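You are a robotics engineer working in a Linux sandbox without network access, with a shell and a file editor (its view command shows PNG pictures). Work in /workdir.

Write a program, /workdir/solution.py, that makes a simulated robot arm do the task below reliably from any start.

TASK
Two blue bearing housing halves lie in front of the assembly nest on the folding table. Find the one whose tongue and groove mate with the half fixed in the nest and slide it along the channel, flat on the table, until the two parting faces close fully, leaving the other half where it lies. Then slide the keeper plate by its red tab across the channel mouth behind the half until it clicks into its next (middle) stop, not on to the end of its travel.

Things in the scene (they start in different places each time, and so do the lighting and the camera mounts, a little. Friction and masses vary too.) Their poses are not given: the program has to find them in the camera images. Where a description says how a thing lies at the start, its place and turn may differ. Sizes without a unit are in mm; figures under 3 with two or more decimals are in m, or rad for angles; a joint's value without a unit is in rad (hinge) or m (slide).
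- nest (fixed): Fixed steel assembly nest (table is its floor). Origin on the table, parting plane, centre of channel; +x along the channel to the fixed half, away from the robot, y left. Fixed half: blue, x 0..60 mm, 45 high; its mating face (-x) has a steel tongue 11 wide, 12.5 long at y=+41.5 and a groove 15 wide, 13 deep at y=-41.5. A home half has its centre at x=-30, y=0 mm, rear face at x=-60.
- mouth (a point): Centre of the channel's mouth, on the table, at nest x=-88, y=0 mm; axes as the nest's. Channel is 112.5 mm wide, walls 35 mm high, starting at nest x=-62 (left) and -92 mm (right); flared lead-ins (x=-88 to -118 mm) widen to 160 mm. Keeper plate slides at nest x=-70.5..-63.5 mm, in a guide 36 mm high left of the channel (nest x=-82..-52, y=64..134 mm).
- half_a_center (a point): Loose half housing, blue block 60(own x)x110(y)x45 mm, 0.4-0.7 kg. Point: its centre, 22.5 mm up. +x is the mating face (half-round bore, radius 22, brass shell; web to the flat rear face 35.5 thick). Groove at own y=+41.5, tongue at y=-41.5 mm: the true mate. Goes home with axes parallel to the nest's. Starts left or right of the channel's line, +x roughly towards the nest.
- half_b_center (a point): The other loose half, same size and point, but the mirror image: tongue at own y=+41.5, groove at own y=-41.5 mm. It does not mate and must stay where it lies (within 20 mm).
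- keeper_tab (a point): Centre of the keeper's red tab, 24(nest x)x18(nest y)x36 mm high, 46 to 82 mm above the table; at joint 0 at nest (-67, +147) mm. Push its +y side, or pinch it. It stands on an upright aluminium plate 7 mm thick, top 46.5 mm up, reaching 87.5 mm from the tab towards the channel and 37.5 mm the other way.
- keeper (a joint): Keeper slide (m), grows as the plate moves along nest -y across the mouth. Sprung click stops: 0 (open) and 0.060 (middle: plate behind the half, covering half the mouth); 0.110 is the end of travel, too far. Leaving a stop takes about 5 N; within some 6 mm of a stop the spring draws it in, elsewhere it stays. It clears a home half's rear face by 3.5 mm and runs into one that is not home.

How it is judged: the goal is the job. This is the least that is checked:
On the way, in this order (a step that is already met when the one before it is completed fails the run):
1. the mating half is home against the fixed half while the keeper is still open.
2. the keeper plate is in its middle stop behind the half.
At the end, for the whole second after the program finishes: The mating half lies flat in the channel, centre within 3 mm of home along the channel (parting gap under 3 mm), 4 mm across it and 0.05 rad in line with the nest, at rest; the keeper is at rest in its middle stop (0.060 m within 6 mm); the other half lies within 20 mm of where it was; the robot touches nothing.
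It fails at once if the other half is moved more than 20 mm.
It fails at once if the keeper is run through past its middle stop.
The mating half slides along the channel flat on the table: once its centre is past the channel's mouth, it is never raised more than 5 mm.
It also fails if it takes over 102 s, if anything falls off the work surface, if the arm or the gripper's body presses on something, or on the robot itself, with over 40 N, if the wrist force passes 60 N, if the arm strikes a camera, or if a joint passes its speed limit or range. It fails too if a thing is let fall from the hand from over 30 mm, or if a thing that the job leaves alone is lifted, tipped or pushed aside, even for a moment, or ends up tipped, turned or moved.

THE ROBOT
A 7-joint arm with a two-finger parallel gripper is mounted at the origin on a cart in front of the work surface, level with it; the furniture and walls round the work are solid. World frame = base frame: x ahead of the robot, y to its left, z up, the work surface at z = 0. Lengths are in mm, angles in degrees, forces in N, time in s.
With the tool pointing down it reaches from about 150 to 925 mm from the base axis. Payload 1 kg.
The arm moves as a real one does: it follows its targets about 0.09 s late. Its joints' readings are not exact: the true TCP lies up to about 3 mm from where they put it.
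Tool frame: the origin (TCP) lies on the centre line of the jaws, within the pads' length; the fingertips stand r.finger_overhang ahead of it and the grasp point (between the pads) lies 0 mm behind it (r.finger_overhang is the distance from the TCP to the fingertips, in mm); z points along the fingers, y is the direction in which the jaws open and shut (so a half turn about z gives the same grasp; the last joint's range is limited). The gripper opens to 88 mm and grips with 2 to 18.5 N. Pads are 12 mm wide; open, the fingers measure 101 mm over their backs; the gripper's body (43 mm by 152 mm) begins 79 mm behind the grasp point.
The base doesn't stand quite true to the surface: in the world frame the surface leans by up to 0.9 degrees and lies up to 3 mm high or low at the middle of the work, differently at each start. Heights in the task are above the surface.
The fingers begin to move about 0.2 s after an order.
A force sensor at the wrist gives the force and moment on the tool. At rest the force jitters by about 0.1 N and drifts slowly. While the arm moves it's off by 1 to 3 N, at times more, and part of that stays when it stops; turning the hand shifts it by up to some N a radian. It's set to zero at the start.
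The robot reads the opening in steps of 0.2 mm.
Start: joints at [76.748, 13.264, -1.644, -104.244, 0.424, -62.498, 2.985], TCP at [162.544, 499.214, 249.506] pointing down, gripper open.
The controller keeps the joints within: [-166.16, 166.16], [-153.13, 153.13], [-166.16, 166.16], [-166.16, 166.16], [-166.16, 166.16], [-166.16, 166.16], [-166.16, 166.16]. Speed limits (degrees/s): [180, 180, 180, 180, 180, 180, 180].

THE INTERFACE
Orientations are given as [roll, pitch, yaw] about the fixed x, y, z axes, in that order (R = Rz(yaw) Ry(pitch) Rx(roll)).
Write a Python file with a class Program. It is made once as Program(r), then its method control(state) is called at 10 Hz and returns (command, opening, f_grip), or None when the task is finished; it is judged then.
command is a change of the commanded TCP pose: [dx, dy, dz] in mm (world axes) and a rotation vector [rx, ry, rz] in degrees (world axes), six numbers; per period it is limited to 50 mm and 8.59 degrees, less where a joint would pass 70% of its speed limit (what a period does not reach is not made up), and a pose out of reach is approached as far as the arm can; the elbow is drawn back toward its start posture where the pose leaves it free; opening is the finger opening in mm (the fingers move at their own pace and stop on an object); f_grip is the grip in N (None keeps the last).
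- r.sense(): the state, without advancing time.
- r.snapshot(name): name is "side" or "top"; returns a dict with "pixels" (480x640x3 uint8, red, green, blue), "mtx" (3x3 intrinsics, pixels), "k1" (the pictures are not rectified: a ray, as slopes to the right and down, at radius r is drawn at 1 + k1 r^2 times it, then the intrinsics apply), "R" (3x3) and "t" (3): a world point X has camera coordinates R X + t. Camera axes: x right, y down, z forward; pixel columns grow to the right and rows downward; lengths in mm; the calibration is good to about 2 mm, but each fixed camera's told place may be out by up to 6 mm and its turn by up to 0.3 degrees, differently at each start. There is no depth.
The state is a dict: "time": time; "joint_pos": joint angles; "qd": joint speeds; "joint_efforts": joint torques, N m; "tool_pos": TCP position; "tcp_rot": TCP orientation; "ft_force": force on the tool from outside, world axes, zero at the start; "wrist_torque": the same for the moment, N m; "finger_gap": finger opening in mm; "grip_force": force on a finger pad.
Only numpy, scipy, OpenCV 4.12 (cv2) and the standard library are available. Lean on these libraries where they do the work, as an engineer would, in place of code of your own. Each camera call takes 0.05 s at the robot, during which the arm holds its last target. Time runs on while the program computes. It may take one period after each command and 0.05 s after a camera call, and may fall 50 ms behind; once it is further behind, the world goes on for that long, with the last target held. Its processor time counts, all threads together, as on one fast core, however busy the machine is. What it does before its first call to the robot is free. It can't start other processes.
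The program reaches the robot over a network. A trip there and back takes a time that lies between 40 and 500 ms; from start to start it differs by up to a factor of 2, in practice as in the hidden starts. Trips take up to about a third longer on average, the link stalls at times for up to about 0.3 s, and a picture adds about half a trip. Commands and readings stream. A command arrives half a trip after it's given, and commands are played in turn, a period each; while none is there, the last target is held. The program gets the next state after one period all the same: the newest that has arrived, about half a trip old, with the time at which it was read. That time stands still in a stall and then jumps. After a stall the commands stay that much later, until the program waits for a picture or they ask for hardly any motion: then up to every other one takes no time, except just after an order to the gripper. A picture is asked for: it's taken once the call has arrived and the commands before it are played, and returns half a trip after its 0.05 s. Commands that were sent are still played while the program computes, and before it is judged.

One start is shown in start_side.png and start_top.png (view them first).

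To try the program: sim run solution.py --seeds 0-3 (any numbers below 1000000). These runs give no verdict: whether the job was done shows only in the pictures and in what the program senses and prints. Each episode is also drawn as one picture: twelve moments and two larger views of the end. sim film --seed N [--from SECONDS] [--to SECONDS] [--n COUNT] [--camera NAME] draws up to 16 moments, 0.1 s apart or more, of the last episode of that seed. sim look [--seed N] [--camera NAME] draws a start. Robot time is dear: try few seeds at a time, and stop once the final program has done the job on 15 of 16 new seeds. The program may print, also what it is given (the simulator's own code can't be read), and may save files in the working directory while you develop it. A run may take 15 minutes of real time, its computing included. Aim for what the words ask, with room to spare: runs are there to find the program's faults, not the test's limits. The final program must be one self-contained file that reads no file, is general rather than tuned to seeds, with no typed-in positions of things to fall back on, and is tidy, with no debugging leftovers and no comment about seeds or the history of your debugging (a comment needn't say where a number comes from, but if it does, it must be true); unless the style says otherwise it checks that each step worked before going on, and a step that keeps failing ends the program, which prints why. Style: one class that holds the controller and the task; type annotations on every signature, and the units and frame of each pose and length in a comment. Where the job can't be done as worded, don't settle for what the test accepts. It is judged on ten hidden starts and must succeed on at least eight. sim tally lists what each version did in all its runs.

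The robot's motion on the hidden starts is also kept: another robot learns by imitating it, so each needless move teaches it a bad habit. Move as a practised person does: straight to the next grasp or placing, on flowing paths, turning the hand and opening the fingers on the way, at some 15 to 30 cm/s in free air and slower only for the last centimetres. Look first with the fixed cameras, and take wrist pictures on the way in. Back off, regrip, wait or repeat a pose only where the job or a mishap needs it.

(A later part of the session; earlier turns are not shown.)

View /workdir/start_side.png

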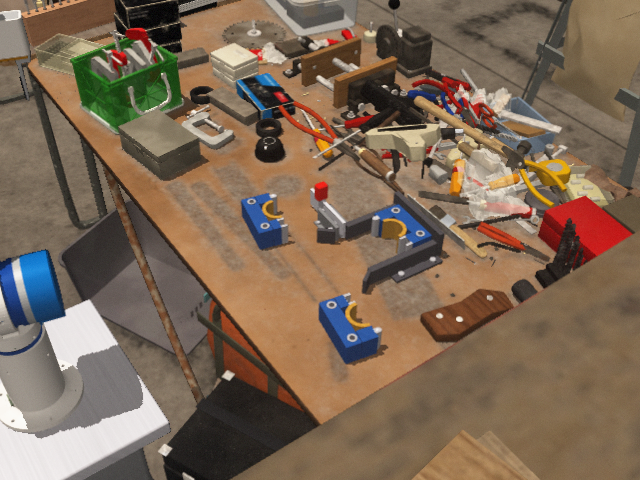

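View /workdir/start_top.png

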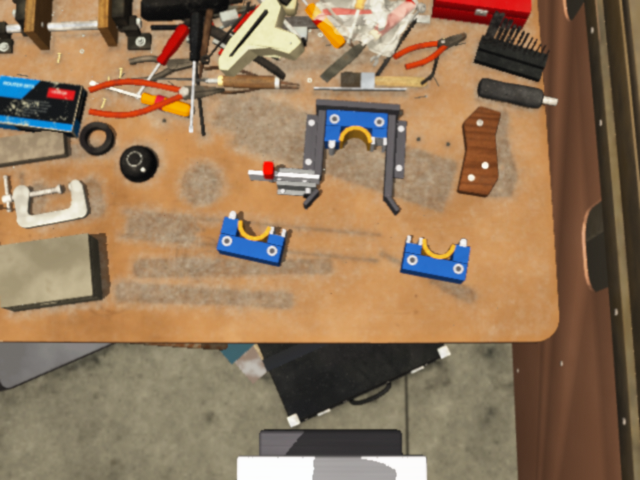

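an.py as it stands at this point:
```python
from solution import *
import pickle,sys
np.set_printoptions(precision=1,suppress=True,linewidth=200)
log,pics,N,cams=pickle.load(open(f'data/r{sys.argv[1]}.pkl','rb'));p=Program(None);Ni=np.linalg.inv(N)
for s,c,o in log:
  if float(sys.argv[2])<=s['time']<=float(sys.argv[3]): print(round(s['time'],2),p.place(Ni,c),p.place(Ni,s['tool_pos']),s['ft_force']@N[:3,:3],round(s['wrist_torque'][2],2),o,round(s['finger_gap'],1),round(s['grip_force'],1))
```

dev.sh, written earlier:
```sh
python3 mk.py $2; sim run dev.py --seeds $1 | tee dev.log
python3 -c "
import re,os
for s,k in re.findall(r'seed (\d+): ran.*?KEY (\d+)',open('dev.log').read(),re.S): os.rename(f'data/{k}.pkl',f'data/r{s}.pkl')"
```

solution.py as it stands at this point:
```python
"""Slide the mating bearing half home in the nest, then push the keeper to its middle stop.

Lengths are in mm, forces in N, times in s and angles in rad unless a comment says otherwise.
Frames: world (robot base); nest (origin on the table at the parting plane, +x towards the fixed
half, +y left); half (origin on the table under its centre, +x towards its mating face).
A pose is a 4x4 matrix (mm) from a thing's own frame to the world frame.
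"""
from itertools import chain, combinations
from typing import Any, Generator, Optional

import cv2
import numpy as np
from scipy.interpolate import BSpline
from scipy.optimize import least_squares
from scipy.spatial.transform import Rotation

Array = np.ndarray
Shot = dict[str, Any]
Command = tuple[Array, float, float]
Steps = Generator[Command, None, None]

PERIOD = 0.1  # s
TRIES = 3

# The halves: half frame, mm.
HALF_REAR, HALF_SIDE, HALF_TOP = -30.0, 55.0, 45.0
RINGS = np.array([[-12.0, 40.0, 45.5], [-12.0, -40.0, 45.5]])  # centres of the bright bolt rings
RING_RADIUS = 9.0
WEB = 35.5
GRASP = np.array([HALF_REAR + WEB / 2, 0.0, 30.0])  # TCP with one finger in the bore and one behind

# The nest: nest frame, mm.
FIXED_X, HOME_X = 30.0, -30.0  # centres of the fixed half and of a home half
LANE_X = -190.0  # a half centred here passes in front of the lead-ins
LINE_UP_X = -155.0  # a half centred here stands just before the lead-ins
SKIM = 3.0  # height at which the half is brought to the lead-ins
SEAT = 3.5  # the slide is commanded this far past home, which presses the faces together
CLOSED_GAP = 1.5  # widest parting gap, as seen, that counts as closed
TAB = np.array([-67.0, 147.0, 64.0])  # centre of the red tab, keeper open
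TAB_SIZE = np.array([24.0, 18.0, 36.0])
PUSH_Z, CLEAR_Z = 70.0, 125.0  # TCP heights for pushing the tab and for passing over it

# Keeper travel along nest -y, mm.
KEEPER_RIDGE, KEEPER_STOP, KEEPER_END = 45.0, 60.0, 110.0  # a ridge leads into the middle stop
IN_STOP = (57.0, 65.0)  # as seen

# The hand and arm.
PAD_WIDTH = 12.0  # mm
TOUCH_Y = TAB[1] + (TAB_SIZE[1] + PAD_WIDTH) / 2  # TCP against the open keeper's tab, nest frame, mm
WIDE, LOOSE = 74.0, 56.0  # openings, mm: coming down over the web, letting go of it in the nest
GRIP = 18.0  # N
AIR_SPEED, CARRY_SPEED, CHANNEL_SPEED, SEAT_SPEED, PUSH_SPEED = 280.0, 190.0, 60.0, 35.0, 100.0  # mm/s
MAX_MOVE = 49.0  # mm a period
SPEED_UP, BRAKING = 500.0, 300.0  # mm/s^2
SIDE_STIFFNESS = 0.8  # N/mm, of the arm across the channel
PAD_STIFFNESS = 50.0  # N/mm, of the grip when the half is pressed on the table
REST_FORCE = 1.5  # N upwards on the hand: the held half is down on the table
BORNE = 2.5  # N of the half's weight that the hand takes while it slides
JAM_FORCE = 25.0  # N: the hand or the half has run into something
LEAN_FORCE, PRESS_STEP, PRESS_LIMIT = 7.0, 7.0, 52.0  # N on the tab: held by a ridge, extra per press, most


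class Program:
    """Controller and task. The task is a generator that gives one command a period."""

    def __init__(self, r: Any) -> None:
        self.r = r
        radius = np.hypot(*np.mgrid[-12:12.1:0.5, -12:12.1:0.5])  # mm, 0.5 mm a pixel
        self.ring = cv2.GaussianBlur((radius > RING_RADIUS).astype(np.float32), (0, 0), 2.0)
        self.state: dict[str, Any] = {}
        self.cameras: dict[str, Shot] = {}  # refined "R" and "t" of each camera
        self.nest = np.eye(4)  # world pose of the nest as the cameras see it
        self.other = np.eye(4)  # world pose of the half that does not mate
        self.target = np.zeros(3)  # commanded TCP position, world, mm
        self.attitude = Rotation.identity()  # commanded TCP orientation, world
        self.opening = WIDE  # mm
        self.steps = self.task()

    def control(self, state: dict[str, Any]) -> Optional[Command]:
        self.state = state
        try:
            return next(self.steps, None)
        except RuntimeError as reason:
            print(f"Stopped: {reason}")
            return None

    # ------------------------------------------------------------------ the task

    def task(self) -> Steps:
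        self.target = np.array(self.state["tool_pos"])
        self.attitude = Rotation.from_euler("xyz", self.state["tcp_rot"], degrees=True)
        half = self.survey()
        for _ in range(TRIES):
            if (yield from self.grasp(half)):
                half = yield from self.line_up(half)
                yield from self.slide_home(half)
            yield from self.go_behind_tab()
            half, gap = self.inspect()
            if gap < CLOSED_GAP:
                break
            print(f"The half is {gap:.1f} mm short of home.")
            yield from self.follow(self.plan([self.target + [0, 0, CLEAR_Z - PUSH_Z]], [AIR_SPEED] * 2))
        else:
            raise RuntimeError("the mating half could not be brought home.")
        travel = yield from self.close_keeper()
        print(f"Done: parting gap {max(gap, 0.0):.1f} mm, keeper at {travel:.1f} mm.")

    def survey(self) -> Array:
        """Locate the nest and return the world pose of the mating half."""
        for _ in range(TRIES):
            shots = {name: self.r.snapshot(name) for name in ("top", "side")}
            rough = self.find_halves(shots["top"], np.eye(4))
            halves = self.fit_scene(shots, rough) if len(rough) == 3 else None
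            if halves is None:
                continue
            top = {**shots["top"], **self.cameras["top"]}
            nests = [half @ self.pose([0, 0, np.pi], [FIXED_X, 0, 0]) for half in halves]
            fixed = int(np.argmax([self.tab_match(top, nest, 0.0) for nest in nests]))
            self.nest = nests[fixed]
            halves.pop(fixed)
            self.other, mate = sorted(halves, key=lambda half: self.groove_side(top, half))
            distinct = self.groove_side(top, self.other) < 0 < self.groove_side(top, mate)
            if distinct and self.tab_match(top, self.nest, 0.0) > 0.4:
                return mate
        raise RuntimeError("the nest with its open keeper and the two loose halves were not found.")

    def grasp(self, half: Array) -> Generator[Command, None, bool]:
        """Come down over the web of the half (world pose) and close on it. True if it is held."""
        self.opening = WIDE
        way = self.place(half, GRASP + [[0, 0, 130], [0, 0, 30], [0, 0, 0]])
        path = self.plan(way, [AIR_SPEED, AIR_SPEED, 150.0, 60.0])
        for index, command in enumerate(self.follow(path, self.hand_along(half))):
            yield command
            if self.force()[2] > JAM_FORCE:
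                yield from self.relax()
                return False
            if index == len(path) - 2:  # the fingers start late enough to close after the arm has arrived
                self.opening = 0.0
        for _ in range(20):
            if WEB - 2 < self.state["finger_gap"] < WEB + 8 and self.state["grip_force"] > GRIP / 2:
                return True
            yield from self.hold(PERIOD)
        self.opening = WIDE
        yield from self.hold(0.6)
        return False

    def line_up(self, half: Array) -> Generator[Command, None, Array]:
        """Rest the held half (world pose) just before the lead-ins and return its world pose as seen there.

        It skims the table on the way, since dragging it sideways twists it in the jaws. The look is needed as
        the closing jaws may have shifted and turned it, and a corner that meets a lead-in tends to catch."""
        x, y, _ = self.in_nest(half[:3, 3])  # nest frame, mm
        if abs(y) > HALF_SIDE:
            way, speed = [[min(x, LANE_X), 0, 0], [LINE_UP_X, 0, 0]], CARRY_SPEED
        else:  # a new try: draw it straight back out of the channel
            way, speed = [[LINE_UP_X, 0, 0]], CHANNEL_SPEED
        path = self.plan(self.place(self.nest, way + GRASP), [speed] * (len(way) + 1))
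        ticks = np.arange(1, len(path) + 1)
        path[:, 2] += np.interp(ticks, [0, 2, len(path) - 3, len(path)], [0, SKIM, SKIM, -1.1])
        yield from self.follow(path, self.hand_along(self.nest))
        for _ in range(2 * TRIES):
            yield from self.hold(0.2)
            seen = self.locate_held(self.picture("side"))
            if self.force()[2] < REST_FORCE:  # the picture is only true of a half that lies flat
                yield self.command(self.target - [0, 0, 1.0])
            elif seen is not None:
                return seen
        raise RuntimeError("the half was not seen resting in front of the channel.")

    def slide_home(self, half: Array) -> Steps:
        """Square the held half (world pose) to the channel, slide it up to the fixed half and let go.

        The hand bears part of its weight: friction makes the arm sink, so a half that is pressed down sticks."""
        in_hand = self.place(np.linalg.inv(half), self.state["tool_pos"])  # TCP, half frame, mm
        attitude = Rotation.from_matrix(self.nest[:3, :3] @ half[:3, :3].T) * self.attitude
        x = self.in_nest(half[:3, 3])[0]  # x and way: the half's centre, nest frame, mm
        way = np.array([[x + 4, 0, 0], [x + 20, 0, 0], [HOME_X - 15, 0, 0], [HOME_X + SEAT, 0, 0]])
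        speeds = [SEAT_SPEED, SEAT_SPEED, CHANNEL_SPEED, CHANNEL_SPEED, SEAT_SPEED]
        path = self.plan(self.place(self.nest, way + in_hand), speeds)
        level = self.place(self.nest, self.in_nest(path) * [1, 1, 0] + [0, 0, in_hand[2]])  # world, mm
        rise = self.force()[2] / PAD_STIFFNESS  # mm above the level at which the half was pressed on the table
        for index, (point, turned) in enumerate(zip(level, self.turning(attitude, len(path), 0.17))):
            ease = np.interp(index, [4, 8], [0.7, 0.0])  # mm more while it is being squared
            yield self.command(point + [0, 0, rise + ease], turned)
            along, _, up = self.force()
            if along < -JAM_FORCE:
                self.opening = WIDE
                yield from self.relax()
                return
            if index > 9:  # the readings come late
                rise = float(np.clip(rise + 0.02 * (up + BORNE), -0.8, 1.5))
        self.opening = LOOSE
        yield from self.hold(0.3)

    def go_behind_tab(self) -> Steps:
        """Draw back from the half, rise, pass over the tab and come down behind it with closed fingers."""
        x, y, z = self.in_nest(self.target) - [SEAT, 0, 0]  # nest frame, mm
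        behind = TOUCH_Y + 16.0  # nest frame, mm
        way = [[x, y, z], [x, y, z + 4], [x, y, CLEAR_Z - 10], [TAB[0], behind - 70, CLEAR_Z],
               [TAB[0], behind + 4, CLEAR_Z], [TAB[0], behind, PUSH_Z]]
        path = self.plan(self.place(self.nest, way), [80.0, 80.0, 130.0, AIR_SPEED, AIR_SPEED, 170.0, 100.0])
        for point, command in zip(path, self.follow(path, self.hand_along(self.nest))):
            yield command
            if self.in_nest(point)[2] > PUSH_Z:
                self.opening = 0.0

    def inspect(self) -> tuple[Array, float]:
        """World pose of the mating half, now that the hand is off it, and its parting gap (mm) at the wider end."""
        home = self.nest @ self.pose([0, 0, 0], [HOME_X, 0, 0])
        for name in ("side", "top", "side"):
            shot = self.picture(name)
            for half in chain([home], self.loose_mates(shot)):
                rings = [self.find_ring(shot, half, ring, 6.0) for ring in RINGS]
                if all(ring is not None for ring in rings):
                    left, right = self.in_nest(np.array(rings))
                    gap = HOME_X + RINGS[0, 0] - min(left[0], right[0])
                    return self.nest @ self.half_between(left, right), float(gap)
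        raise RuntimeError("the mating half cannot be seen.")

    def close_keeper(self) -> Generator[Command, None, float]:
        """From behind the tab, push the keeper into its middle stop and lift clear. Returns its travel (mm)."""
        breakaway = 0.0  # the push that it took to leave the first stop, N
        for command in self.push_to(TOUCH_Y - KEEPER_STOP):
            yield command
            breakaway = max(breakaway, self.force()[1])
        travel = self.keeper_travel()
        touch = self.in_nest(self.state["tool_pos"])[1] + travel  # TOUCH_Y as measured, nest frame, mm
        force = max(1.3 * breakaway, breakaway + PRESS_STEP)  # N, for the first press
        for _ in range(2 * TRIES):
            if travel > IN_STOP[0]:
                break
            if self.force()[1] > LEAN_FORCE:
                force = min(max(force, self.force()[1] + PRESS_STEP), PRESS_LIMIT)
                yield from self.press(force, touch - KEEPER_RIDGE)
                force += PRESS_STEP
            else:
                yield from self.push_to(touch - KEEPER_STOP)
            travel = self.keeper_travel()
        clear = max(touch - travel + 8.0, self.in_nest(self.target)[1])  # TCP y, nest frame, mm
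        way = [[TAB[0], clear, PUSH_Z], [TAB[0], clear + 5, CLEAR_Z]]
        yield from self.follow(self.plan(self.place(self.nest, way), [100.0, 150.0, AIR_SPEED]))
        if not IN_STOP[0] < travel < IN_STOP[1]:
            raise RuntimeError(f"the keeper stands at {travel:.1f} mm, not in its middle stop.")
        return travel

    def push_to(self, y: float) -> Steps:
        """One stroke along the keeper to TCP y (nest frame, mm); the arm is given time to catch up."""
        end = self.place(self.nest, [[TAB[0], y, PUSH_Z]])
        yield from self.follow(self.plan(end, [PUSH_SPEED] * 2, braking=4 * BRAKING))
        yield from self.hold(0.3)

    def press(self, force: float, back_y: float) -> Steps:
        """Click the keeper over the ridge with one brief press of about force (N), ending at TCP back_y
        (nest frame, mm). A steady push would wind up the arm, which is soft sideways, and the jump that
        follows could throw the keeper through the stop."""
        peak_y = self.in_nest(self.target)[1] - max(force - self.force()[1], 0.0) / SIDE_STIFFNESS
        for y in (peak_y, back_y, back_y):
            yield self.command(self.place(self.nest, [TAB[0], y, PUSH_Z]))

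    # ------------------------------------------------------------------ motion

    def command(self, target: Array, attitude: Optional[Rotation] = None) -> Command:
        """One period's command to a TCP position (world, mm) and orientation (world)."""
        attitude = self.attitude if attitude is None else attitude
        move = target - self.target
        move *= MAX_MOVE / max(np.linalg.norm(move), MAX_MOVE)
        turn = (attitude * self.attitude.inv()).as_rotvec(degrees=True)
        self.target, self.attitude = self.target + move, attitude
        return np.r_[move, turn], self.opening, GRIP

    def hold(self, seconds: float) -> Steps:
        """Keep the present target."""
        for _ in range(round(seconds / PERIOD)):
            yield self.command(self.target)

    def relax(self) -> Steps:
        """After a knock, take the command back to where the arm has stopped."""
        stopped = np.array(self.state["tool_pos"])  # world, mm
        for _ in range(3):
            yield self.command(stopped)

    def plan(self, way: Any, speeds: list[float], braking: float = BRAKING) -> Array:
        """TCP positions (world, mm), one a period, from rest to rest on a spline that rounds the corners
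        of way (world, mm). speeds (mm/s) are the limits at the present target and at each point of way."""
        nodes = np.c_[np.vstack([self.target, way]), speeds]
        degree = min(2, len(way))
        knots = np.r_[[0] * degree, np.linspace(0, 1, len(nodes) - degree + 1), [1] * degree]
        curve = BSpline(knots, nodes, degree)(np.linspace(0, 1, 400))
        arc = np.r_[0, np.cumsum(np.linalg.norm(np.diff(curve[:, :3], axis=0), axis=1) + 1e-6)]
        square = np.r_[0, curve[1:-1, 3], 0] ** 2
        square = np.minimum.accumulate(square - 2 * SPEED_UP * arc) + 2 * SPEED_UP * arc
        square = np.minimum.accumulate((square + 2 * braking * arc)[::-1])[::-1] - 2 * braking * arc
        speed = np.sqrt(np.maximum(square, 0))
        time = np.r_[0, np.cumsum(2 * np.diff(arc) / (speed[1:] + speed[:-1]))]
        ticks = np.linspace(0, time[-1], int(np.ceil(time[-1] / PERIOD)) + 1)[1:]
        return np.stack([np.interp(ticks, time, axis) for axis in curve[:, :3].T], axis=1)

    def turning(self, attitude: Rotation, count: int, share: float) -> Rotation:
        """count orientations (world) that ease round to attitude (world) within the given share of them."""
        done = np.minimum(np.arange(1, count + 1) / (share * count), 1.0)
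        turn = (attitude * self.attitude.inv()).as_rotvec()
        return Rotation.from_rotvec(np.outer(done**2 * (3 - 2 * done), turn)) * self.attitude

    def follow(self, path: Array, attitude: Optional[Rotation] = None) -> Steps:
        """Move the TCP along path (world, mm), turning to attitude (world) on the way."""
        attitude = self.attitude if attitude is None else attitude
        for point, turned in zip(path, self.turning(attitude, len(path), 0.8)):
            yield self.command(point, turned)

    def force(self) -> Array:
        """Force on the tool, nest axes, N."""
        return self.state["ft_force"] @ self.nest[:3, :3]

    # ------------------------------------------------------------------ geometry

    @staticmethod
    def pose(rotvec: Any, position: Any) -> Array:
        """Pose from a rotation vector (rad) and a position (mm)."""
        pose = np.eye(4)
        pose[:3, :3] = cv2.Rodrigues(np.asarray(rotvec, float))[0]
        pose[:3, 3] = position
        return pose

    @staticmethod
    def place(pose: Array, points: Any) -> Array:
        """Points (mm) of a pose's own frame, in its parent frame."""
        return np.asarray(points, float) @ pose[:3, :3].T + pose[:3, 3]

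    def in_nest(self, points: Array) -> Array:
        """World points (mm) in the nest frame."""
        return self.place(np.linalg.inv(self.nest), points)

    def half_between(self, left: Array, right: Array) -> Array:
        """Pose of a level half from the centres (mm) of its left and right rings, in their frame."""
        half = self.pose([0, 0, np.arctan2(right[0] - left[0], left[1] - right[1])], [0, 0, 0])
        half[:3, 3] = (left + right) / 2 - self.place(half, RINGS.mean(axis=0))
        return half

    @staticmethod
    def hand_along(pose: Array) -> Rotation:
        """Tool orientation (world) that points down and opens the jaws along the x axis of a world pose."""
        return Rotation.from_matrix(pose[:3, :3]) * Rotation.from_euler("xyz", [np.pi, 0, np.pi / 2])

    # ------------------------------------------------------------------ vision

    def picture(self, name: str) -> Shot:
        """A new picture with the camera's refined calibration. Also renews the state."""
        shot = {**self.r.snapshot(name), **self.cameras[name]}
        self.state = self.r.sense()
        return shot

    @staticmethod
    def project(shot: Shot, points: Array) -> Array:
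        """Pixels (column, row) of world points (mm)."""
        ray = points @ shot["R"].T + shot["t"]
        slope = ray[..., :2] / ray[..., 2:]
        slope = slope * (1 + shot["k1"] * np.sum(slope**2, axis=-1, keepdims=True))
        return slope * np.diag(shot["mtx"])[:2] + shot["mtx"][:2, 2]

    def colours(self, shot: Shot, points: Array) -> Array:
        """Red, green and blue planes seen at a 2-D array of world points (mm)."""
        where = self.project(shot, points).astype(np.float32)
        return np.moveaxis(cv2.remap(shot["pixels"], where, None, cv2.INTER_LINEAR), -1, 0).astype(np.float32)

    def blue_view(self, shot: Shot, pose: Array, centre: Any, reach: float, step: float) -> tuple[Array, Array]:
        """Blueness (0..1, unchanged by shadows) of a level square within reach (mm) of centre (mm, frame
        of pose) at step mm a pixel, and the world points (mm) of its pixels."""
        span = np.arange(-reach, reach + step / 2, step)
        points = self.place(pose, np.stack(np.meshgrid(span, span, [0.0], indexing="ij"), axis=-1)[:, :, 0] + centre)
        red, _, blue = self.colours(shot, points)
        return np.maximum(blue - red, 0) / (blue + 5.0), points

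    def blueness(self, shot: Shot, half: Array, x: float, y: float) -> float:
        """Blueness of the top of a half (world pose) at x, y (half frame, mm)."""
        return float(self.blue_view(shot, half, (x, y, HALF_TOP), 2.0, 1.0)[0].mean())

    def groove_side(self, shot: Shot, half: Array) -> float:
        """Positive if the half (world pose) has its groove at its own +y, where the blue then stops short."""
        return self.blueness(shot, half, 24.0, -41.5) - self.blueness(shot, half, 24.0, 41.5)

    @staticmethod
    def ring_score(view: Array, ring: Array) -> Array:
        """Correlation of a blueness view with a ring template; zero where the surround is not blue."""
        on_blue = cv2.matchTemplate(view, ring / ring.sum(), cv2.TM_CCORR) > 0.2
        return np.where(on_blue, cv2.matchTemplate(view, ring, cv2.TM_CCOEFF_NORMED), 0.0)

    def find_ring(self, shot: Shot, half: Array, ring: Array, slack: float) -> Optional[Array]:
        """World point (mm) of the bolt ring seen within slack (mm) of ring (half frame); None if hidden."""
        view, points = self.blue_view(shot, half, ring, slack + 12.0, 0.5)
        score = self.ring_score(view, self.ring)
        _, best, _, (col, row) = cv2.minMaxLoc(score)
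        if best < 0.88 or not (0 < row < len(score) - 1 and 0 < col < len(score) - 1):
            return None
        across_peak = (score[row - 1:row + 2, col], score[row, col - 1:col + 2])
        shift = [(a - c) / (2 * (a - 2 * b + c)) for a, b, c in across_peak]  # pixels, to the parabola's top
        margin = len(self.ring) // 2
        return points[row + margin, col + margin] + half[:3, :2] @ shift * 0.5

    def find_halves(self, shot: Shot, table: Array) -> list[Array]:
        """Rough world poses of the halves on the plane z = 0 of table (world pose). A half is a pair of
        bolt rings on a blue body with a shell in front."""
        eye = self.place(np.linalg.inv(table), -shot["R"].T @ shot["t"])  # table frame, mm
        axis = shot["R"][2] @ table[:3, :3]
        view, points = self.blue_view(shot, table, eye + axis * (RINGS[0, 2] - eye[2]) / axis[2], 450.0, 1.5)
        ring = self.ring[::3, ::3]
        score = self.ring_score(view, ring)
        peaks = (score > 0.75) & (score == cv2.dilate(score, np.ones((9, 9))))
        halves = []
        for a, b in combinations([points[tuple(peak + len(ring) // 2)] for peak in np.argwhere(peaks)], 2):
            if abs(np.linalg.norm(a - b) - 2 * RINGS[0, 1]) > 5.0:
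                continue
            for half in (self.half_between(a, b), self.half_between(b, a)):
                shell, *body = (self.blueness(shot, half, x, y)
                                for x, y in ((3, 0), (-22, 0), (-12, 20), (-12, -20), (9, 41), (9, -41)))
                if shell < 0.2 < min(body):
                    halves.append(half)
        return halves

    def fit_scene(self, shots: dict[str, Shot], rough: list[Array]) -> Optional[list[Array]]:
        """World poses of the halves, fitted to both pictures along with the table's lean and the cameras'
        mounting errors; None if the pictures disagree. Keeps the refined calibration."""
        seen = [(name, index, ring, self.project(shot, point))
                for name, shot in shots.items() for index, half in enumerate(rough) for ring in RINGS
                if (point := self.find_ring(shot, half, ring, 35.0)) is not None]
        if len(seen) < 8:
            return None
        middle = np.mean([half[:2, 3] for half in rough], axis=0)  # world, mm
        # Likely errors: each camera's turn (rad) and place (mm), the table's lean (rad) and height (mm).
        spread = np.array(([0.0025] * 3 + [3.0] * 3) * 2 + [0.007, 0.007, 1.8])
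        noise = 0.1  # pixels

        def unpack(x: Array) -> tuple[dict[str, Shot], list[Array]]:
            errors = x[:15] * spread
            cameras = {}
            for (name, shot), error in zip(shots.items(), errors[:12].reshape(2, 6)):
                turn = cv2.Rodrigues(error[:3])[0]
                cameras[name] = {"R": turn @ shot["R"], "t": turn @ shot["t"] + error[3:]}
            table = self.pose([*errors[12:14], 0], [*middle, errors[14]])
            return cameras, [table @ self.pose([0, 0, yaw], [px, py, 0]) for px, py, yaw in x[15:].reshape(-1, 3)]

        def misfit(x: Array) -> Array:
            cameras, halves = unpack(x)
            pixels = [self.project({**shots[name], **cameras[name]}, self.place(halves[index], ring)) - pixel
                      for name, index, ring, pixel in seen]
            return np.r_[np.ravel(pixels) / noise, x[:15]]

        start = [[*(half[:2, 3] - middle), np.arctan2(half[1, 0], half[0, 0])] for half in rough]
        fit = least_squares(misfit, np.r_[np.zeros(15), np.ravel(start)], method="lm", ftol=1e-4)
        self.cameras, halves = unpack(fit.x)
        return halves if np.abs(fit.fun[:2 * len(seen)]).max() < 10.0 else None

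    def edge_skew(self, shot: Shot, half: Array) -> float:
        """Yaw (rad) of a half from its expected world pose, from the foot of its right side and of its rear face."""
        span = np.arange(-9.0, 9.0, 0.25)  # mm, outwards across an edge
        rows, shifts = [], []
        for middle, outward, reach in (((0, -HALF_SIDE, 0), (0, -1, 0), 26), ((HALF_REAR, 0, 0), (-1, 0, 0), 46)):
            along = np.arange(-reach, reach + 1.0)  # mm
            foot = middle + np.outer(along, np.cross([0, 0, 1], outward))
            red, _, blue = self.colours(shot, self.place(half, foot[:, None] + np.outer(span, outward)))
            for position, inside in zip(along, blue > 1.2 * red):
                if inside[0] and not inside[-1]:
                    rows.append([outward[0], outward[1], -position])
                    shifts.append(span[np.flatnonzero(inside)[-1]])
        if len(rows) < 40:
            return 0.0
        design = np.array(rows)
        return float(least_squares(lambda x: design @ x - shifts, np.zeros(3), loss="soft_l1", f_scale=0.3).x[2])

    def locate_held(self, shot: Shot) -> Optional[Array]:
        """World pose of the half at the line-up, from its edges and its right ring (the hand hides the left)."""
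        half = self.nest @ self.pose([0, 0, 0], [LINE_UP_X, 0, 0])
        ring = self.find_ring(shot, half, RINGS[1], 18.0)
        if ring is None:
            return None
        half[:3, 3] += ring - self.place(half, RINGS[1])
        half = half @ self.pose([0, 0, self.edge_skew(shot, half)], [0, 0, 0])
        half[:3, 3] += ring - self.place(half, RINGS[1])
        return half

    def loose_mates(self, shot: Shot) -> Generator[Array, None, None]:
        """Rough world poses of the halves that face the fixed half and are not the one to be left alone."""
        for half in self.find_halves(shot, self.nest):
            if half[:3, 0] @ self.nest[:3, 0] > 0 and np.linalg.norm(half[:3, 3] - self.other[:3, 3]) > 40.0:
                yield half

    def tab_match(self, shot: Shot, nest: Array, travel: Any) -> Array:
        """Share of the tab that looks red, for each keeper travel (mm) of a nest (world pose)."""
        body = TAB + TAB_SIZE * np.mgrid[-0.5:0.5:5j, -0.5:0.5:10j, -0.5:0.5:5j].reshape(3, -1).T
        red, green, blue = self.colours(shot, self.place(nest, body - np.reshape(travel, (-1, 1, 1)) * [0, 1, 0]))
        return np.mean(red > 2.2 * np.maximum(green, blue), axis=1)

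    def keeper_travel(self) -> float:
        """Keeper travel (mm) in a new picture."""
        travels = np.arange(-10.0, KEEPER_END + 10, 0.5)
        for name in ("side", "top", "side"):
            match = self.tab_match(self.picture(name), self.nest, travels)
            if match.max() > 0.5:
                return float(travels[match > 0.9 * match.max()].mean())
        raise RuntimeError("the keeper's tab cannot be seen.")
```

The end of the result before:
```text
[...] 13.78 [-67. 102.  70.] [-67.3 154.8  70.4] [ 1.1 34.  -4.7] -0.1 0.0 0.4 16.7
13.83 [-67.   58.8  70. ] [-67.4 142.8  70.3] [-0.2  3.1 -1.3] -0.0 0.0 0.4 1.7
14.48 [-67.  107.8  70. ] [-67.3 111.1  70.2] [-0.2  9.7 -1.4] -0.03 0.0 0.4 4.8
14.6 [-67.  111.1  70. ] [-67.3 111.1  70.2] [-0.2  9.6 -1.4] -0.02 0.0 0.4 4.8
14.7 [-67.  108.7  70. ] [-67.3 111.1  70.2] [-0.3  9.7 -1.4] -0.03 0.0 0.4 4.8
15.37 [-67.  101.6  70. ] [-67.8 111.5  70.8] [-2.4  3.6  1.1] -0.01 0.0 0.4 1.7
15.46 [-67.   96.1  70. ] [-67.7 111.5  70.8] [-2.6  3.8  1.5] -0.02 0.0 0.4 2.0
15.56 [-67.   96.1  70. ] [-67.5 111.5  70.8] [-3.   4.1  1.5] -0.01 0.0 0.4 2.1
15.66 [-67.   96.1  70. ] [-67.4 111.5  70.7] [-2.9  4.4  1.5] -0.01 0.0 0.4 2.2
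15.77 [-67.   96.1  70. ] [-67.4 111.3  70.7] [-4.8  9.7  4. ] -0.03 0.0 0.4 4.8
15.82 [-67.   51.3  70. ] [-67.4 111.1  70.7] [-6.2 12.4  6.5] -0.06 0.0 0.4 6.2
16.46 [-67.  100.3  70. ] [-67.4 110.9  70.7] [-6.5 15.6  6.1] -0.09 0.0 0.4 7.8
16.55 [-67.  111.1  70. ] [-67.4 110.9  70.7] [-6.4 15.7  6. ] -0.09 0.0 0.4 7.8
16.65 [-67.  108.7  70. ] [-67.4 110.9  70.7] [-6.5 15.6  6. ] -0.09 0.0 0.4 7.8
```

```bash
cd /workdir; cat > k_t.py <<'E'
    def go(s,pts,v,att=None):
        yield from s.follow(s.plan(s.place(s.nest,pts),[v]*(len(pts)+1),1000),att)
    def task(s):
        s.target = np.array(s.state["tool_pos"])
        s.attitude = Rotation.from_euler("xyz", s.state["tcp_rot"], degrees=True)
        s.survey();s.opening=0.
        yield from s.go([[-67,180,200],[-67,180,70]],300,s.hand_along(s.nest))
        yield from s.go([[-67,102,70]],100)
        yield from s.hold(.4)
        yield from s.go([[-67,48,70+DZ]],45)
        yield from s.hold(.8)
E
t(){ sed "s/DZ/$2/g" k_t.py > f_k.py; bash dev.sh $1 f_k.py | grep -E "seed.*(ran|stop)|peaks"; python3 an.py $1 4.5 99 | awk '{gsub(/[\[\]]/," "); if ($9>20) printf "%s(%s %s %s) ",$6,$8,$9,$10} END{print "end",$6}'; }; t 203 0; t 203 2.5
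```

```text
seed 203: ran (9.83 s, 0.13 s of it while the program computed)
  peaks (forces smoothed over 0.04 s; joint_speed as a share of its limit): {'wrist_N': 47.16, 'joint_speed': 0.28}
155.6(0.6 25.5 -1.4) 155.2(0.1 36.2 -1.7) 155.(0.4 39.6 -2.2) 155.(0.5 40.1 -2.4) 155.(0.7 39.8 -2.5) 155.(0.8 39.5 -2.7) 155.(0.9 39.6 -2.8) 155.(0.8 40.6 -2.6) 154.2(1.1 41.6 -5.2) 110.5(-1.5 21.5 1.4) 110.4(-2.1 24.7 1.6) 110.3(-2.5 27.6 1.7) 110.1(-2.8 31. 2.3) 110.(-3. 33.9 2.7) 109.9(-3.7 37.4 3.3) 109.8(-4.1 40.5 3.7) 109.7(-4.7 43.6 4.) 109.6(-5.5 46.1 4.4) 109.5(-5.5 46.8 4.4) 109.5(-5.1 46.6 4.2) 109.5(-5.2 46.4 4.2) end 109.5
seed 203: ran (9.83 s, 0.13 s of it while the program computed)
  peaks (forces smoothed over 0.04 s; joint_speed as a share of its limit): {'wrist_N': 46.99, 'joint_speed': 0.28}
155.6(0.6 25.5 -1.4) 155.2(0.1 36.2 -1.7) 155.(0.4 39.6 -2.2) 155.(0.5 40.1 -2.4) 155.(0.7 39.8 -2.5) 155.(0.8 39.5 -2.7) 155.(0.9 39.6 -2.8) 155.(0.9 40.6 -2.9) 154.2(1.5 41.7 -6.1) 110.5(-0.1 21.5 -1.8) 110.4(-0.3 24.7 -2.3) 110.3(-0.4 27.6 -2.9) 110.1(-0.3 31.1 -3.) 110.(-0.3 34. -3.3) 109.9(-0.5 37.4 -3.5) 109.8(-0.6 40.6 -3.9) 109.7(-0.9 43.7 -4.2) 109.6(-1.4 46.2 -4.4) 109.5(-1.3 46.9 -4.6) 109.5(-0.9 46.7 -4.8) 109.5(-1. 46.5 -4.8) end 109.5
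```

```bash
cd /workdir; cat > k_t.py <<'E'
    def go(s,pts,v,att=None):
        yield from s.follow(s.plan(s.place(s.nest,pts),[v]*(len(pts)+1),1000),att)
    def task(s):
        s.target = np.array(s.state["tool_pos"])
        s.attitude = Rotation.from_euler("xyz", s.state["tcp_rot"], degrees=True)
        s.survey();s.opening=0.
        yield from s.go([[-67,180,200],[-67,180,70]],300,s.hand_along(s.nest))
        yield from s.go([[-67,96,70]],100)
        yield from s.hold(.4)
        q=s.keeper_travel();c=s.in_nest(s.state['tool_pos'])[1]+q;print('base',q,c,s.force(),max(l[0]['ft_force'][1] for l in s.log))
        for a in US: yield s.command(s.place(s.nest,[-67,c-a,70+max(0,a-60)*.025]))
        yield from s.hold(.1)
        print('back',US,'->',s.keeper_travel(),s.force())
E
t(){ sed "s/US/$2/g" k_t.py > f_k.py; bash dev.sh $1 f_k.py | grep -E "stopped|base|back|peaks"; }; t 203 "[72,117,69,45,45]"; t 203 "[30,15,15,15,55,104,56,45,45]"
```

```text
  peaks (forces smoothed over 0.04 s; joint_speed as a share of its limit): {'wrist_N': 47.33, 'joint_speed': 0.24}
    base 45.25 156.187437811526 [-0.47 11.54  0.12] 28.405569026560986
    back [72, 117, 69, 45, 45] -> 45.0 [-1.96  2.86  1.43]
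  peaks (forces smoothed over 0.04 s; joint_speed as a share of its limit): {'wrist_N': 41.05, 'joint_speed': 0.24}
    base 45.25 156.187437811526 [-0.47 11.54  0.12] 28.405569026560986
    back [30, 15, 15, 15, 55, 104, 56, 45, 45] -> 45.0 [-1.16  2.41  1.31]
```

```bash
cd /workdir; t(){ sed "s/US/$2/g" k_t.py > f_k.py; bash dev.sh $1 f_k.py | grep -E "stopped|base|back|peaks"; }; t 203 "[80,129,81,45,45]"; python3 an.py 203 5 9
```

```text
  peaks (forces smoothed over 0.04 s; joint_speed as a share of its limit): {'wrist_N': 50.96, 'joint_speed': 0.34}
    base 45.25 156.187437811526 [-0.47 11.54  0.12] 28.405569026560986
    back [80, 129, 81, 45, 45] -> 44.75 [-2.23  3.09  1.66]
5.13 [-67.   76.2  70.5] [-67.  155.1  70.9] [-0.1 40.2 -1.7] -0.11 0.0 0.4 20.0
5.91 [-67.   27.2  71.7] [-67.  110.9  70.6] [-0.6 11.6  0.1] -0.04 0.0 0.4 5.8
5.99 [-67.   75.2  70.5] [-67.  111.   70.6] [-0.5 11.6  0.2] -0.05 0.0 0.4 5.8
6.11 [-67.  111.2  70. ] [-67.  110.9  70.6] [-0.5 11.6  0.2] -0.05 0.0 0.4 5.8
6.21 [-67.  111.2  70. ] [-67.  110.5  70.7] [-2.3 25.4  1.3] -0.08 0.0 0.4 12.5
6.3 [-67.  111.2  70. ] [-67.1 110.2  70.7] [-3.  34.   1.3] -0.11 0.0 0.4 16.6
6.41 [-67.  111.2  70. ] [-67.1 109.6  71. ] [-2.8 49.2  0.4] -0.1 0.0 0.4 25.3
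```

```bash
cd /workdir; python3 -c "
import pickle,numpy as np
np.set_printoptions(precision=1,suppress=True,linewidth=200)
log,pics,N,cams=pickle.load(open('data/r203.pkl','rb'));print(N[:3,3])
for s,c,o in log[-12:]: print(round(s['time'],2),s['ft_force'],s['joint_efforts'],s['joint_pos'])"
t(){ sed "s/US/$2/g" k_t.py > f_k.py; bash dev.sh $1 f_k.py | grep -E "stopped|base|back|peaks"; }; t 203 "[88,88,137,88,45,45]"; python3 an.py 203 5.8 9
```

```text
[ 677.3 -106.4    1.3]
4.62 [ 0.9  0.4 -0.2] [ -1.  -20.   -0.    4.   -0.3   0.2  -0.1] [ 12.8  35.8  -6.2 -97.1   4.5 -47.2 -77.9]
4.72 [ 1.5  9.7 -0.8] [ -7.  -20.   -6.    2.5  -2.2  -0.3  -0.2] [ 12.   35.5  -5.6 -97.4   4.7 -47.  -78.6]
4.82 [ 2.5 17.  -1.4] [-11.9 -19.9 -10.4   1.4  -3.3  -0.7  -0.1] [ 11.2  35.3  -4.9 -97.6   4.7 -46.7 -79.3]
4.87 [ 2.8 20.5 -1.6] [-14.1 -19.8 -12.4   0.9  -3.9  -1.   -0.1] [ 10.9  35.2  -4.6 -97.7   4.8 -46.6 -79.7]
4.97 [ 4.3 28.4 -1.7] [-18.9 -19.6 -16.9  -0.1  -5.4  -1.3  -0.2] [ 10.1  35.   -3.9 -97.9   4.9 -46.4 -80.5]
5.13 [ 5.1 39.8 -2. ] [-26.1 -19.5 -23.5  -1.4  -7.5  -1.8  -0.2] [  9.1  34.7  -2.8 -98.2   5.1 -46.2 -81.7]
5.91 [ 1.  11.6  0.1] [ -8.2 -19.3  -6.7   2.7  -2.6  -0.2   0.1] [  6.2  34.4  -3.4 -99.    3.2 -46.3 -82.1]
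5.99 [ 1.  11.6  0.2] [ -8.2 -19.3  -6.7   2.8  -2.6  -0.1   0. ] [  6.2  34.4  -3.4 -99.    3.2 -46.3 -82.1]
6.11 [ 1.  11.6  0.1] [ -9.1 -19.5  -6.7   2.7  -2.6  -0.1   0. ] [  6.2  34.4  -3.4 -99.    3.2 -46.3 -82.1]
6.21 [ 1.  25.5  1.2] [-17.  -18.8 -14.    1.7  -4.8  -0.2  -0.2] [  5.6  34.2  -2.9 -99.1   3.6 -46.2 -83. ]
6.3 [ 1.4 34.1  1.1] [-28.6 -19.4 -18.9   1.2  -6.3  -0.3  -0.3] [  4.9  34.1  -2.2 -99.3   3.8 -46.1 -84. ]
6.41 [ 3.6 49.2  0.1] [-17.6 -15.1 -30.1   0.7 -10.3  -0.3  -0.1] [  2.7  33.8  -0.8 -99.4   6.1 -46.1 -86.7]
  peaks (forces smoothed over 0.04 s; joint_speed as a share of its limit): {'wrist_N': 52.21, 'joint_speed': 0.5}
    base 45.25 156.187437811526 [-0.47 11.54  0.12] 28.405569026560986
    back [88, 88, 137, 88, 45, 45] -> 60.0 [-0.47  0.   -0.14]
5.91 [-67.   68.2  70.7] [-67.  110.9  70.6] [-0.6 11.6  0.1] -0.04 0.0 0.4 5.8
5.99 [-67.   19.2  71.9] [-67.  111.   70.6] [-0.5 11.6  0.2] -0.05 0.0 0.4 5.8
6.11 [-67.   68.2  70.7] [-67.  110.9  70.6] [-0.5 11.6  0.2] -0.05 0.0 0.4 5.8
6.21 [-67.  111.2  70. ] [-67.  110.3  70.7] [-3.  31.   1.9] -0.1 0.0 0.4 15.3
6.3 [-67.  111.2  70. ] [-67.1 110.1  70.8] [-2.3 33.5 -0. ] -0.11 0.0 0.4 16.6
6.41 [-67.  111.2  70. ] [-67.1 109.9  70.8] [-4.1 41.9  2.1] -0.16 0.0 0.4 20.9
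6.51 [-67.  111.2  70. ] [-67.   94.8  71. ] [-6.6 68.   0.8] -0.54 0.0 0.4 44.0
```

```bash
cd /workdir; python3 - <<'E'
s=open('solution.py').read()
def R(a,b):
    global s
    assert a in s,a
    s=s.replace(a,b)
R('''LEAN_FORCE, PRESS_STEP, PRESS_LIMIT = 7.0, 7.0, 52.0  # N on the tab: held by a ridge, extra per press, most
''','''LEAN_FORCE = 7.0  # N on the tab: the keeper is held by a ridge
PRESS_GAIN, PRESS_STEP = 1.3, 7.0  # a press exceeds the one before by this factor, and by at least this many N
PRESS_LIMIT = 74.0  # N of commanded spring force; in so brief a press the arm delivers about 70% of that
''')
R('''        breakaway = 0.0  # the push that it took to leave the first stop, N
''','''        force = 0.0  # N; at first the push that it took to leave the open stop
''')
R("breakaway = max(breakaway, self.force()[1])","force = max(force, self.force()[1])")
R('''        force = max(1.3 * breakaway, breakaway + PRESS_STEP)  # N, for the first press
        for _ in range(2 * TRIES):''','''        for _ in range(3 * TRIES):''')
R('''                force = min(max(force, self.force()[1] + PRESS_STEP), PRESS_LIMIT)
''','''                force = max(force, self.force()[1])
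                force = min(max(PRESS_GAIN * force, force + PRESS_STEP), PRESS_LIMIT)
''')
R("                force += PRESS_STEP\n","")
a=s.index('        peak_y = self.in_nest');b=s.index('    # ------------------------------------------------------------------ motion')
s=s[:a]+'''        depth = max(force - self.force()[1], 0.0) / SIDE_STIFFNESS  # mm
        peak_y = self.in_nest(self.target)[1] - depth
        lean = [peak_y + MAX_MOVE] * 2 if depth > MAX_MOVE else []  # too deep for one period: lean on it first
        for y in lean + [peak_y, back_y, back_y]:
            yield self.command(self.place(self.nest, [TAB[0], y, PUSH_Z + PRESS_RISE * (back_y - y)]))

'''+s[b:]
R('''PRESS_LIMIT = 74''','''PRESS_RISE = 0.02  # mm up per mm pressed, against the arm's sinking under a side load
PRESS_LIMIT = 74''')
R("with one brief press of about force (N), ending at TCP back_y\n        (nest frame, mm).","with one brief press of commanded force (N), ending at TCP back_y\n        (nest frame, mm).")
open('solution.py','w').write(s)
E
bash dev.sh 203 f_log.py | grep -v -E "KEY|printed|drawn"; bash dev.sh 103 f_log.py | grep -v -E "KEY|printed|drawn"
```

```text
seed 203: ran (22.88 s, 0.11 s of it while the program computed)
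  peaks (forces smoothed over 0.04 s; joint_speed as a share of its limit): {'wrist_N': 51.74, 'joint_speed': 0.74}
    held 7.2 [-158.3     0.61] yaw 0.72 gap 37.4 [-6.77  1.18  9.45]
    gap 12.6 0.3 [-30.27   0.74   0.  ]
    q 14.3 45.0 contact 156.1 [-0.23  9.7  -1.49]
    press 44.3
    q 15.3 44.75 contact 156.3 [-1.86  3.31  0.47]
    q 16.4 45.25 contact 156.1 [-6.32 15.48  5.76]
    press 57.5
    q 17.5 45.5 contact 157.0 [-1.78  3.39  0.47]
    q 18.6 45.25 contact 156.0 [-5.39 16.73  4.7 ]
    press 74.0
    q 19.6 98.75 contact 205.6 [0.28 0.36 0.21]
    Stopped: the keeper stands at 98.8 mm, not in its middle stop.
1 run
seed 103: ran (17.16 s, 0.11 s of it while the program computed)
  peaks (forces smoothed over 0.04 s; joint_speed as a share of its limit): {'wrist_N': 50.62, 'joint_speed': 0.32}
    held 6.4 [-165.54    0.88] yaw 2.71 gap 38.6 [-13.49   1.93  23.49]
    gap 11.7 0.49 [-30.24   0.22   0.  ]
    q 13.4 45.25 contact 152.4 [-2.02  8.12  1.18]
    press 54.1
    q 14.2 59.75 contact 165.0 [-0.29  0.43 -0.15]
    Done: parting gap 0.5 mm, keeper at 59.8 mm.
1 run
```

```bash
cd /workdir; awk 'length>120{print FNR}' solution.py; sim run solution.py --seeds 300-307 | grep -v -E "printed|drawn"
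```

```text
seed 300: ran (17.92 s, 0.07 s of it while the program computed)
  peaks (forces smoothed over 0.04 s; joint_speed as a share of its limit): {'wrist_N': 28.9, 'joint_speed': 0.22}
    Done: parting gap 0.3 mm, keeper at 59.2 mm.
seed 301: ran (17.16 s, 0.07 s of it while the program computed)
  peaks (forces smoothed over 0.04 s; joint_speed as a share of its limit): {'wrist_N': 17.39, 'joint_speed': 0.31}
    Done: parting gap 0.1 mm, keeper at 60.0 mm.
seed 302: ran (16.81 s, 0.09 s of it while the program computed)
  peaks (forces smoothed over 0.04 s; joint_speed as a share of its limit): {'wrist_N': 21.45, 'joint_speed': 0.28}
    Done: parting gap 0.0 mm, keeper at 59.2 mm.
seed 303: ran (16.09 s, 0.07 s of it while the program computed)
  peaks (forces smoothed over 0.04 s; joint_speed as a share of its limit): {'wrist_N': 36.9, 'joint_speed': 0.26}
    Done: parting gap 0.0 mm, keeper at 59.8 mm.
seed 304: ran (16.66 s, 0.06 s of it while the program computed)
  peaks (forces smoothed over 0.04 s; joint_speed as a share of its limit): {'wrist_N': 23.99, 'joint_speed': 0.23}
    Done: parting gap 0.2 mm, keeper at 59.5 mm.
seed 305: ran (18.8 s, 0.06 s of it while the program computed)
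  peaks (forces smoothed over 0.04 s; joint_speed as a share of its limit): {'wrist_N': 18.32, 'joint_speed': 0.35}
    Done: parting gap 0.0 mm, keeper at 59.8 mm.
seed 306: ran (17.07 s, 0.09 s of it while the program computed)
  peaks (forces smoothed over 0.04 s; joint_speed as a share of its limit): {'wrist_N': 20.77, 'joint_speed': 0.37}
    Done: parting gap 0.1 mm, keeper at 60.5 mm.
seed 307: ran (21.09 s, 0.06 s of it while the program computed)
  peaks (forces smoothed over 0.04 s; joint_speed as a share of its limit): {'wrist_N': 49.94, 'joint_speed': 0.58}
    Done: parting gap 0.1 mm, keeper at 60.5 mm.
8 run
```

```bash
cd /workdir; sim run solution.py --seeds 308-315 | grep -v -E "printed|drawn"; sim tally | tail -8; python3 -c "
import cv2,glob,numpy as np
T=[]
for s in range(300,316):
    f=max(glob.glob(f'pics/film_*_{s}.png'));im=cv2.imread(f)[675:]
    a=im[90:340,130:480].copy();cv2.putText(a,str(s),(5,20),0,.7,(255,255,255),2);T.append(np.hstack([a,im[110:360,760:1040]]))
while len(T)%3:T.append(T[0]*0)
cv2.imwrite('ends.png',np.vstack([np.hstack(T[i:i+3]) for i in range(0,len(T),3)]))"; ls pics | grep _310
```

View /workdir/ends.png

```text
seed 308: ran (20.52 s, 0.08 s of it while the program computed)
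  peaks (forces smoothed over 0.04 s; joint_speed as a share of its limit): {'wrist_N': 55.37, 'joint_speed': 0.32}
    Done: parting gap 0.0 mm, keeper at 61.0 mm.
seed 309: ran (19.62 s, 0.09 s of it while the program computed)
  peaks (forces smoothed over 0.04 s; joint_speed as a share of its limit): {'wrist_N': 41.24, 'joint_speed': 0.26}
    Done: parting gap 0.0 mm, keeper at 60.2 mm.
seed 310: ran (17.25 s, 0.1 s of it while the program computed)
  peaks (forces smoothed over 0.04 s; joint_speed as a share of its limit): {'wrist_N': 24.76, 'joint_speed': 0.29}
    Done: parting gap 0.1 mm, keeper at 59.5 mm.
seed 311: ran (17.25 s, 0.1 s of it while the program computed)
  peaks (forces smoothed over 0.04 s; joint_speed as a share of its limit): {'wrist_N': 33.56, 'joint_speed': 0.34}
    Done: parting gap 0.9 mm, keeper at 60.0 mm.
seed 312: ran (17.92 s, 0.07 s of it while the program computed)
  peaks (forces smoothed over 0.04 s; joint_speed as a share of its limit): {'wrist_N': 24.44, 'joint_speed': 0.31}
    Done: parting gap 0.1 mm, keeper at 60.0 mm.
seed 313: ran (17.9 s, 0.05 s of it while the program computed)
  peaks (forces smoothed over 0.04 s; joint_speed as a share of its limit): {'wrist_N': 24.03, 'joint_speed': 0.32}
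    Done: parting gap 0.4 mm, keeper at 59.5 mm.
seed 314: ran (17.81 s, 0.09 s of it while the program computed)
  peaks (forces smoothed over 0.04 s; joint_speed as a share of its limit): {'wrist_N': 23.3, 'joint_speed': 0.35}
    Done: parting gap 0.0 mm, keeper at 60.2 mm.
seed 315: ran (19.72 s, 0.07 s of it while the program computed)
  peaks (forces smoothed over 0.04 s; joint_speed as a share of its limit): {'wrist_N': 44.32, 'joint_speed': 0.31}
    Done: parting gap 0.3 mm, keeper at 60.2 mm.
8 run
version 36, dev.py: 1 runs, on seeds 203; peak wrist force 47 N, highest fall 0 mm, largest shift of a thing to be left alone 0 mm
version 37, dev.py: 1 runs, on seeds 203; peak wrist force 47 N, highest fall 0 mm, largest shift of a thing to be left alone 0 mm
version 38, dev.py: 1 runs, on seeds 203; peak wrist force 47 N, highest fall 0 mm, largest shift of a thing to be left alone 0 mm
version 39, dev.py: 1 runs, on seeds 203; peak wrist force 41 N, highest fall 0 mm, largest shift of a thing to be left alone 0 mm
version 40, dev.py: 1 runs, on seeds 203; peak wrist force 51 N, highest fall 0 mm, largest shift of a thing to be left alone 0 mm
version 41, dev.py: 1 runs, on seeds 203; peak wrist force 52 N, highest fall 0 mm, largest shift of a thing to be left alone 0 mm
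version 42, dev.py: 2 runs, on seeds 103,203; peak wrist force 52 N, highest fall 0 mm, largest shift of a thing to be left alone 0 mm
version 43, solution.py as it stands: 16 runs, on seeds 300-315; peak wrist force 55 N, highest fall 0 mm, largest shift of a thing to be left alone 0 mm
film_99_310.png
```

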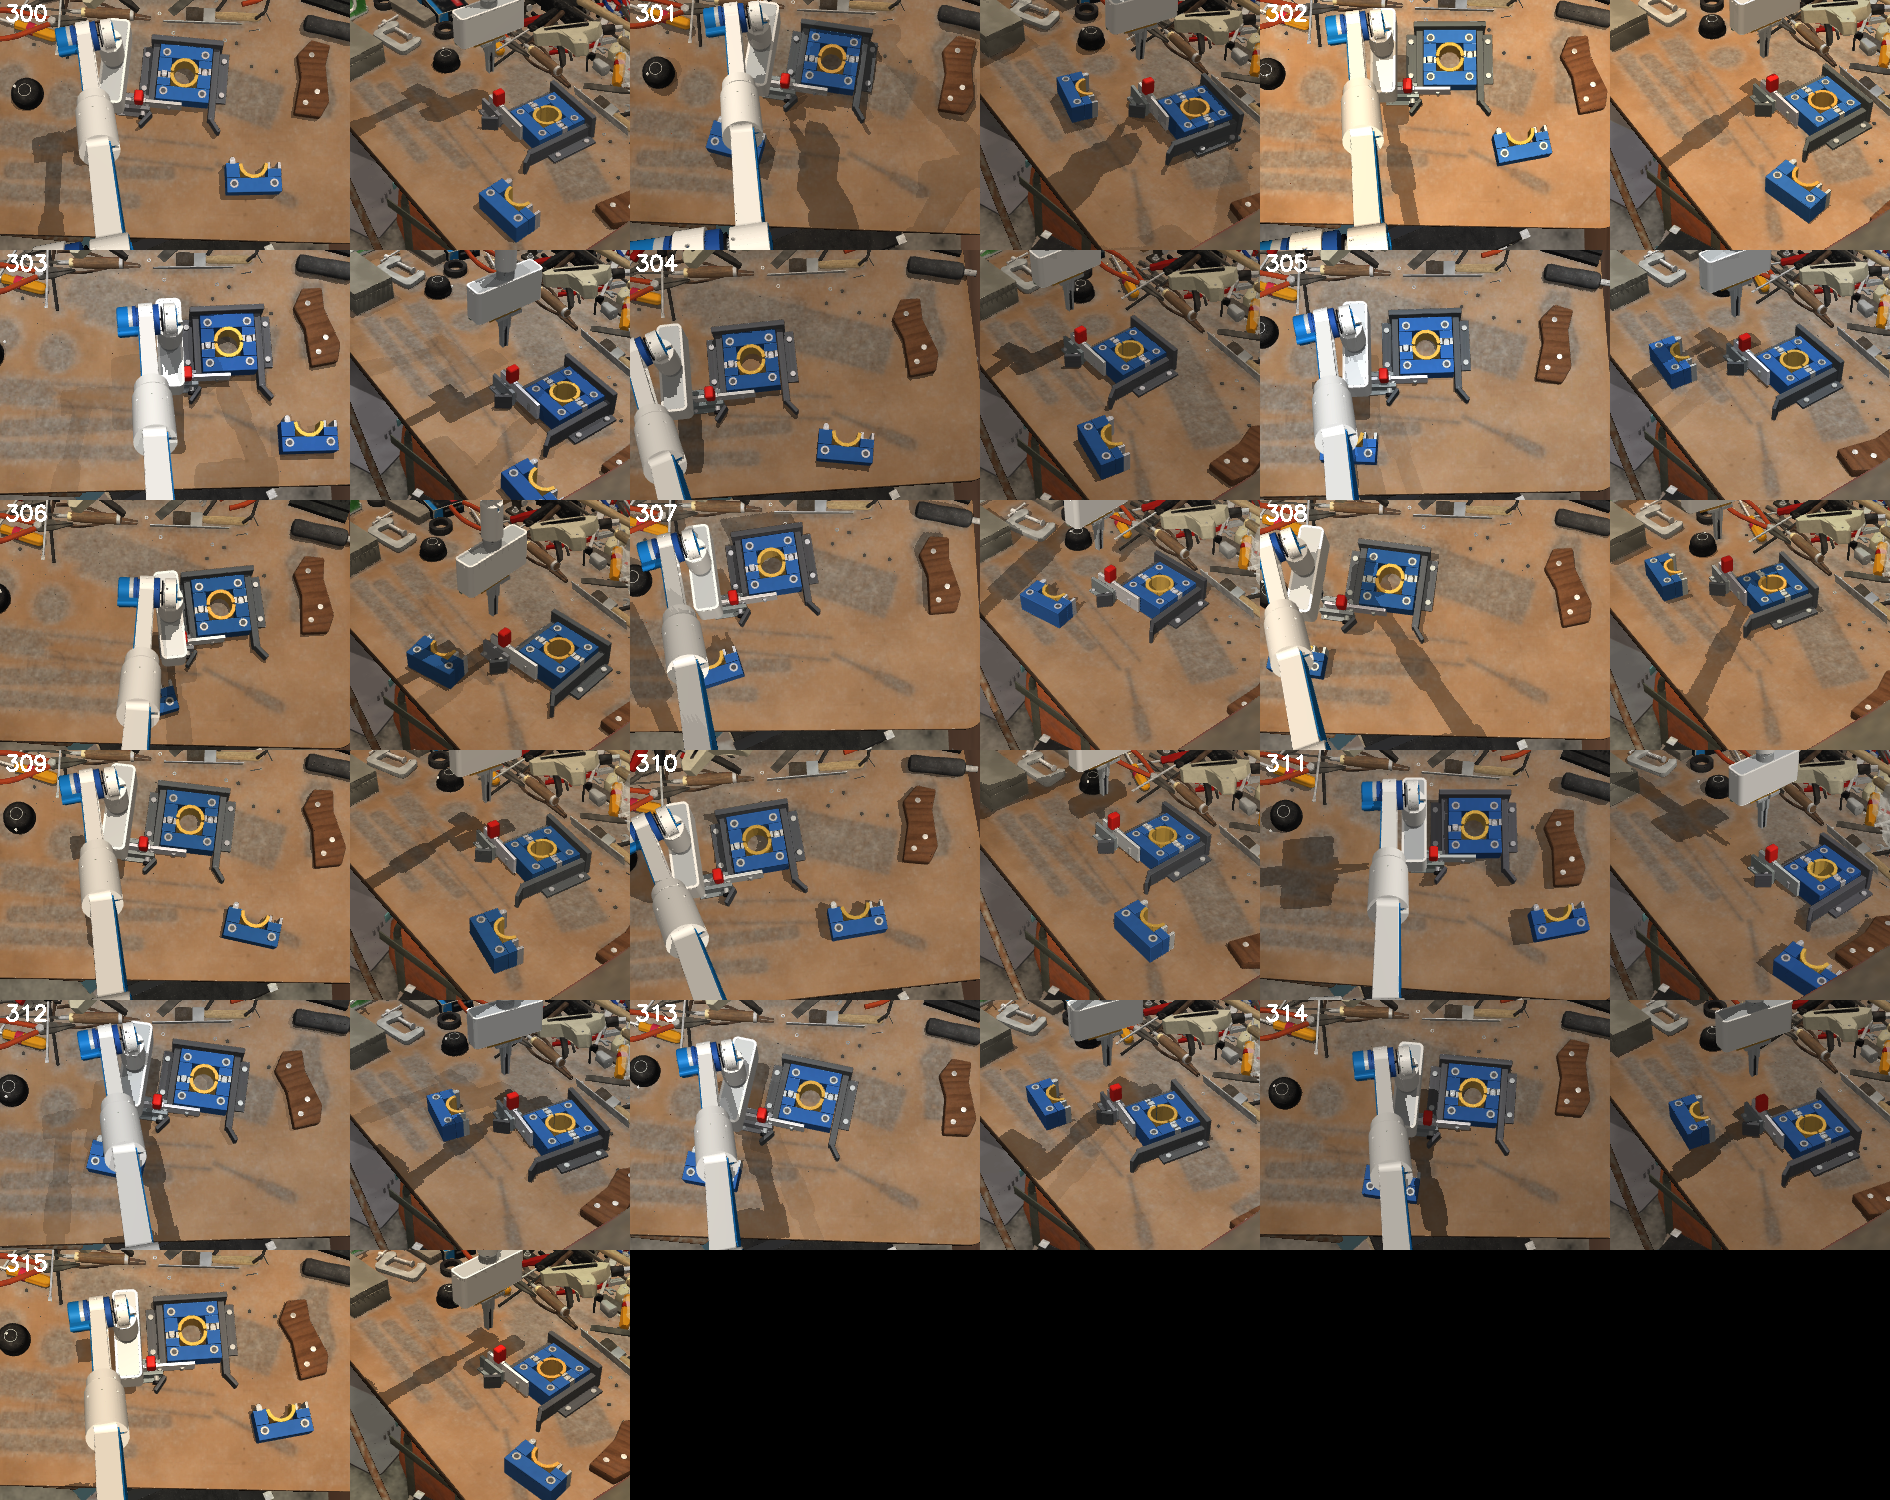

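```bash
cd /workdir; mkdir -p /tmp/scratch; find . -maxdepth 1 -mindepth 1 ! -name solution.py ! -name 'start_*.png' ! -name pics ! -name '.*' -exec mv {} /tmp/scratch/ \; ; ls; sim tally | tail -1
```

```text
pics
solution.py
start_side.png
start_top.png
version 43, solution.py as it stands: 16 runs, on seeds 300-315; peak wrist force 55 N, highest fall 0 mm, largest shift of a thing to be left alone 0 mm
```

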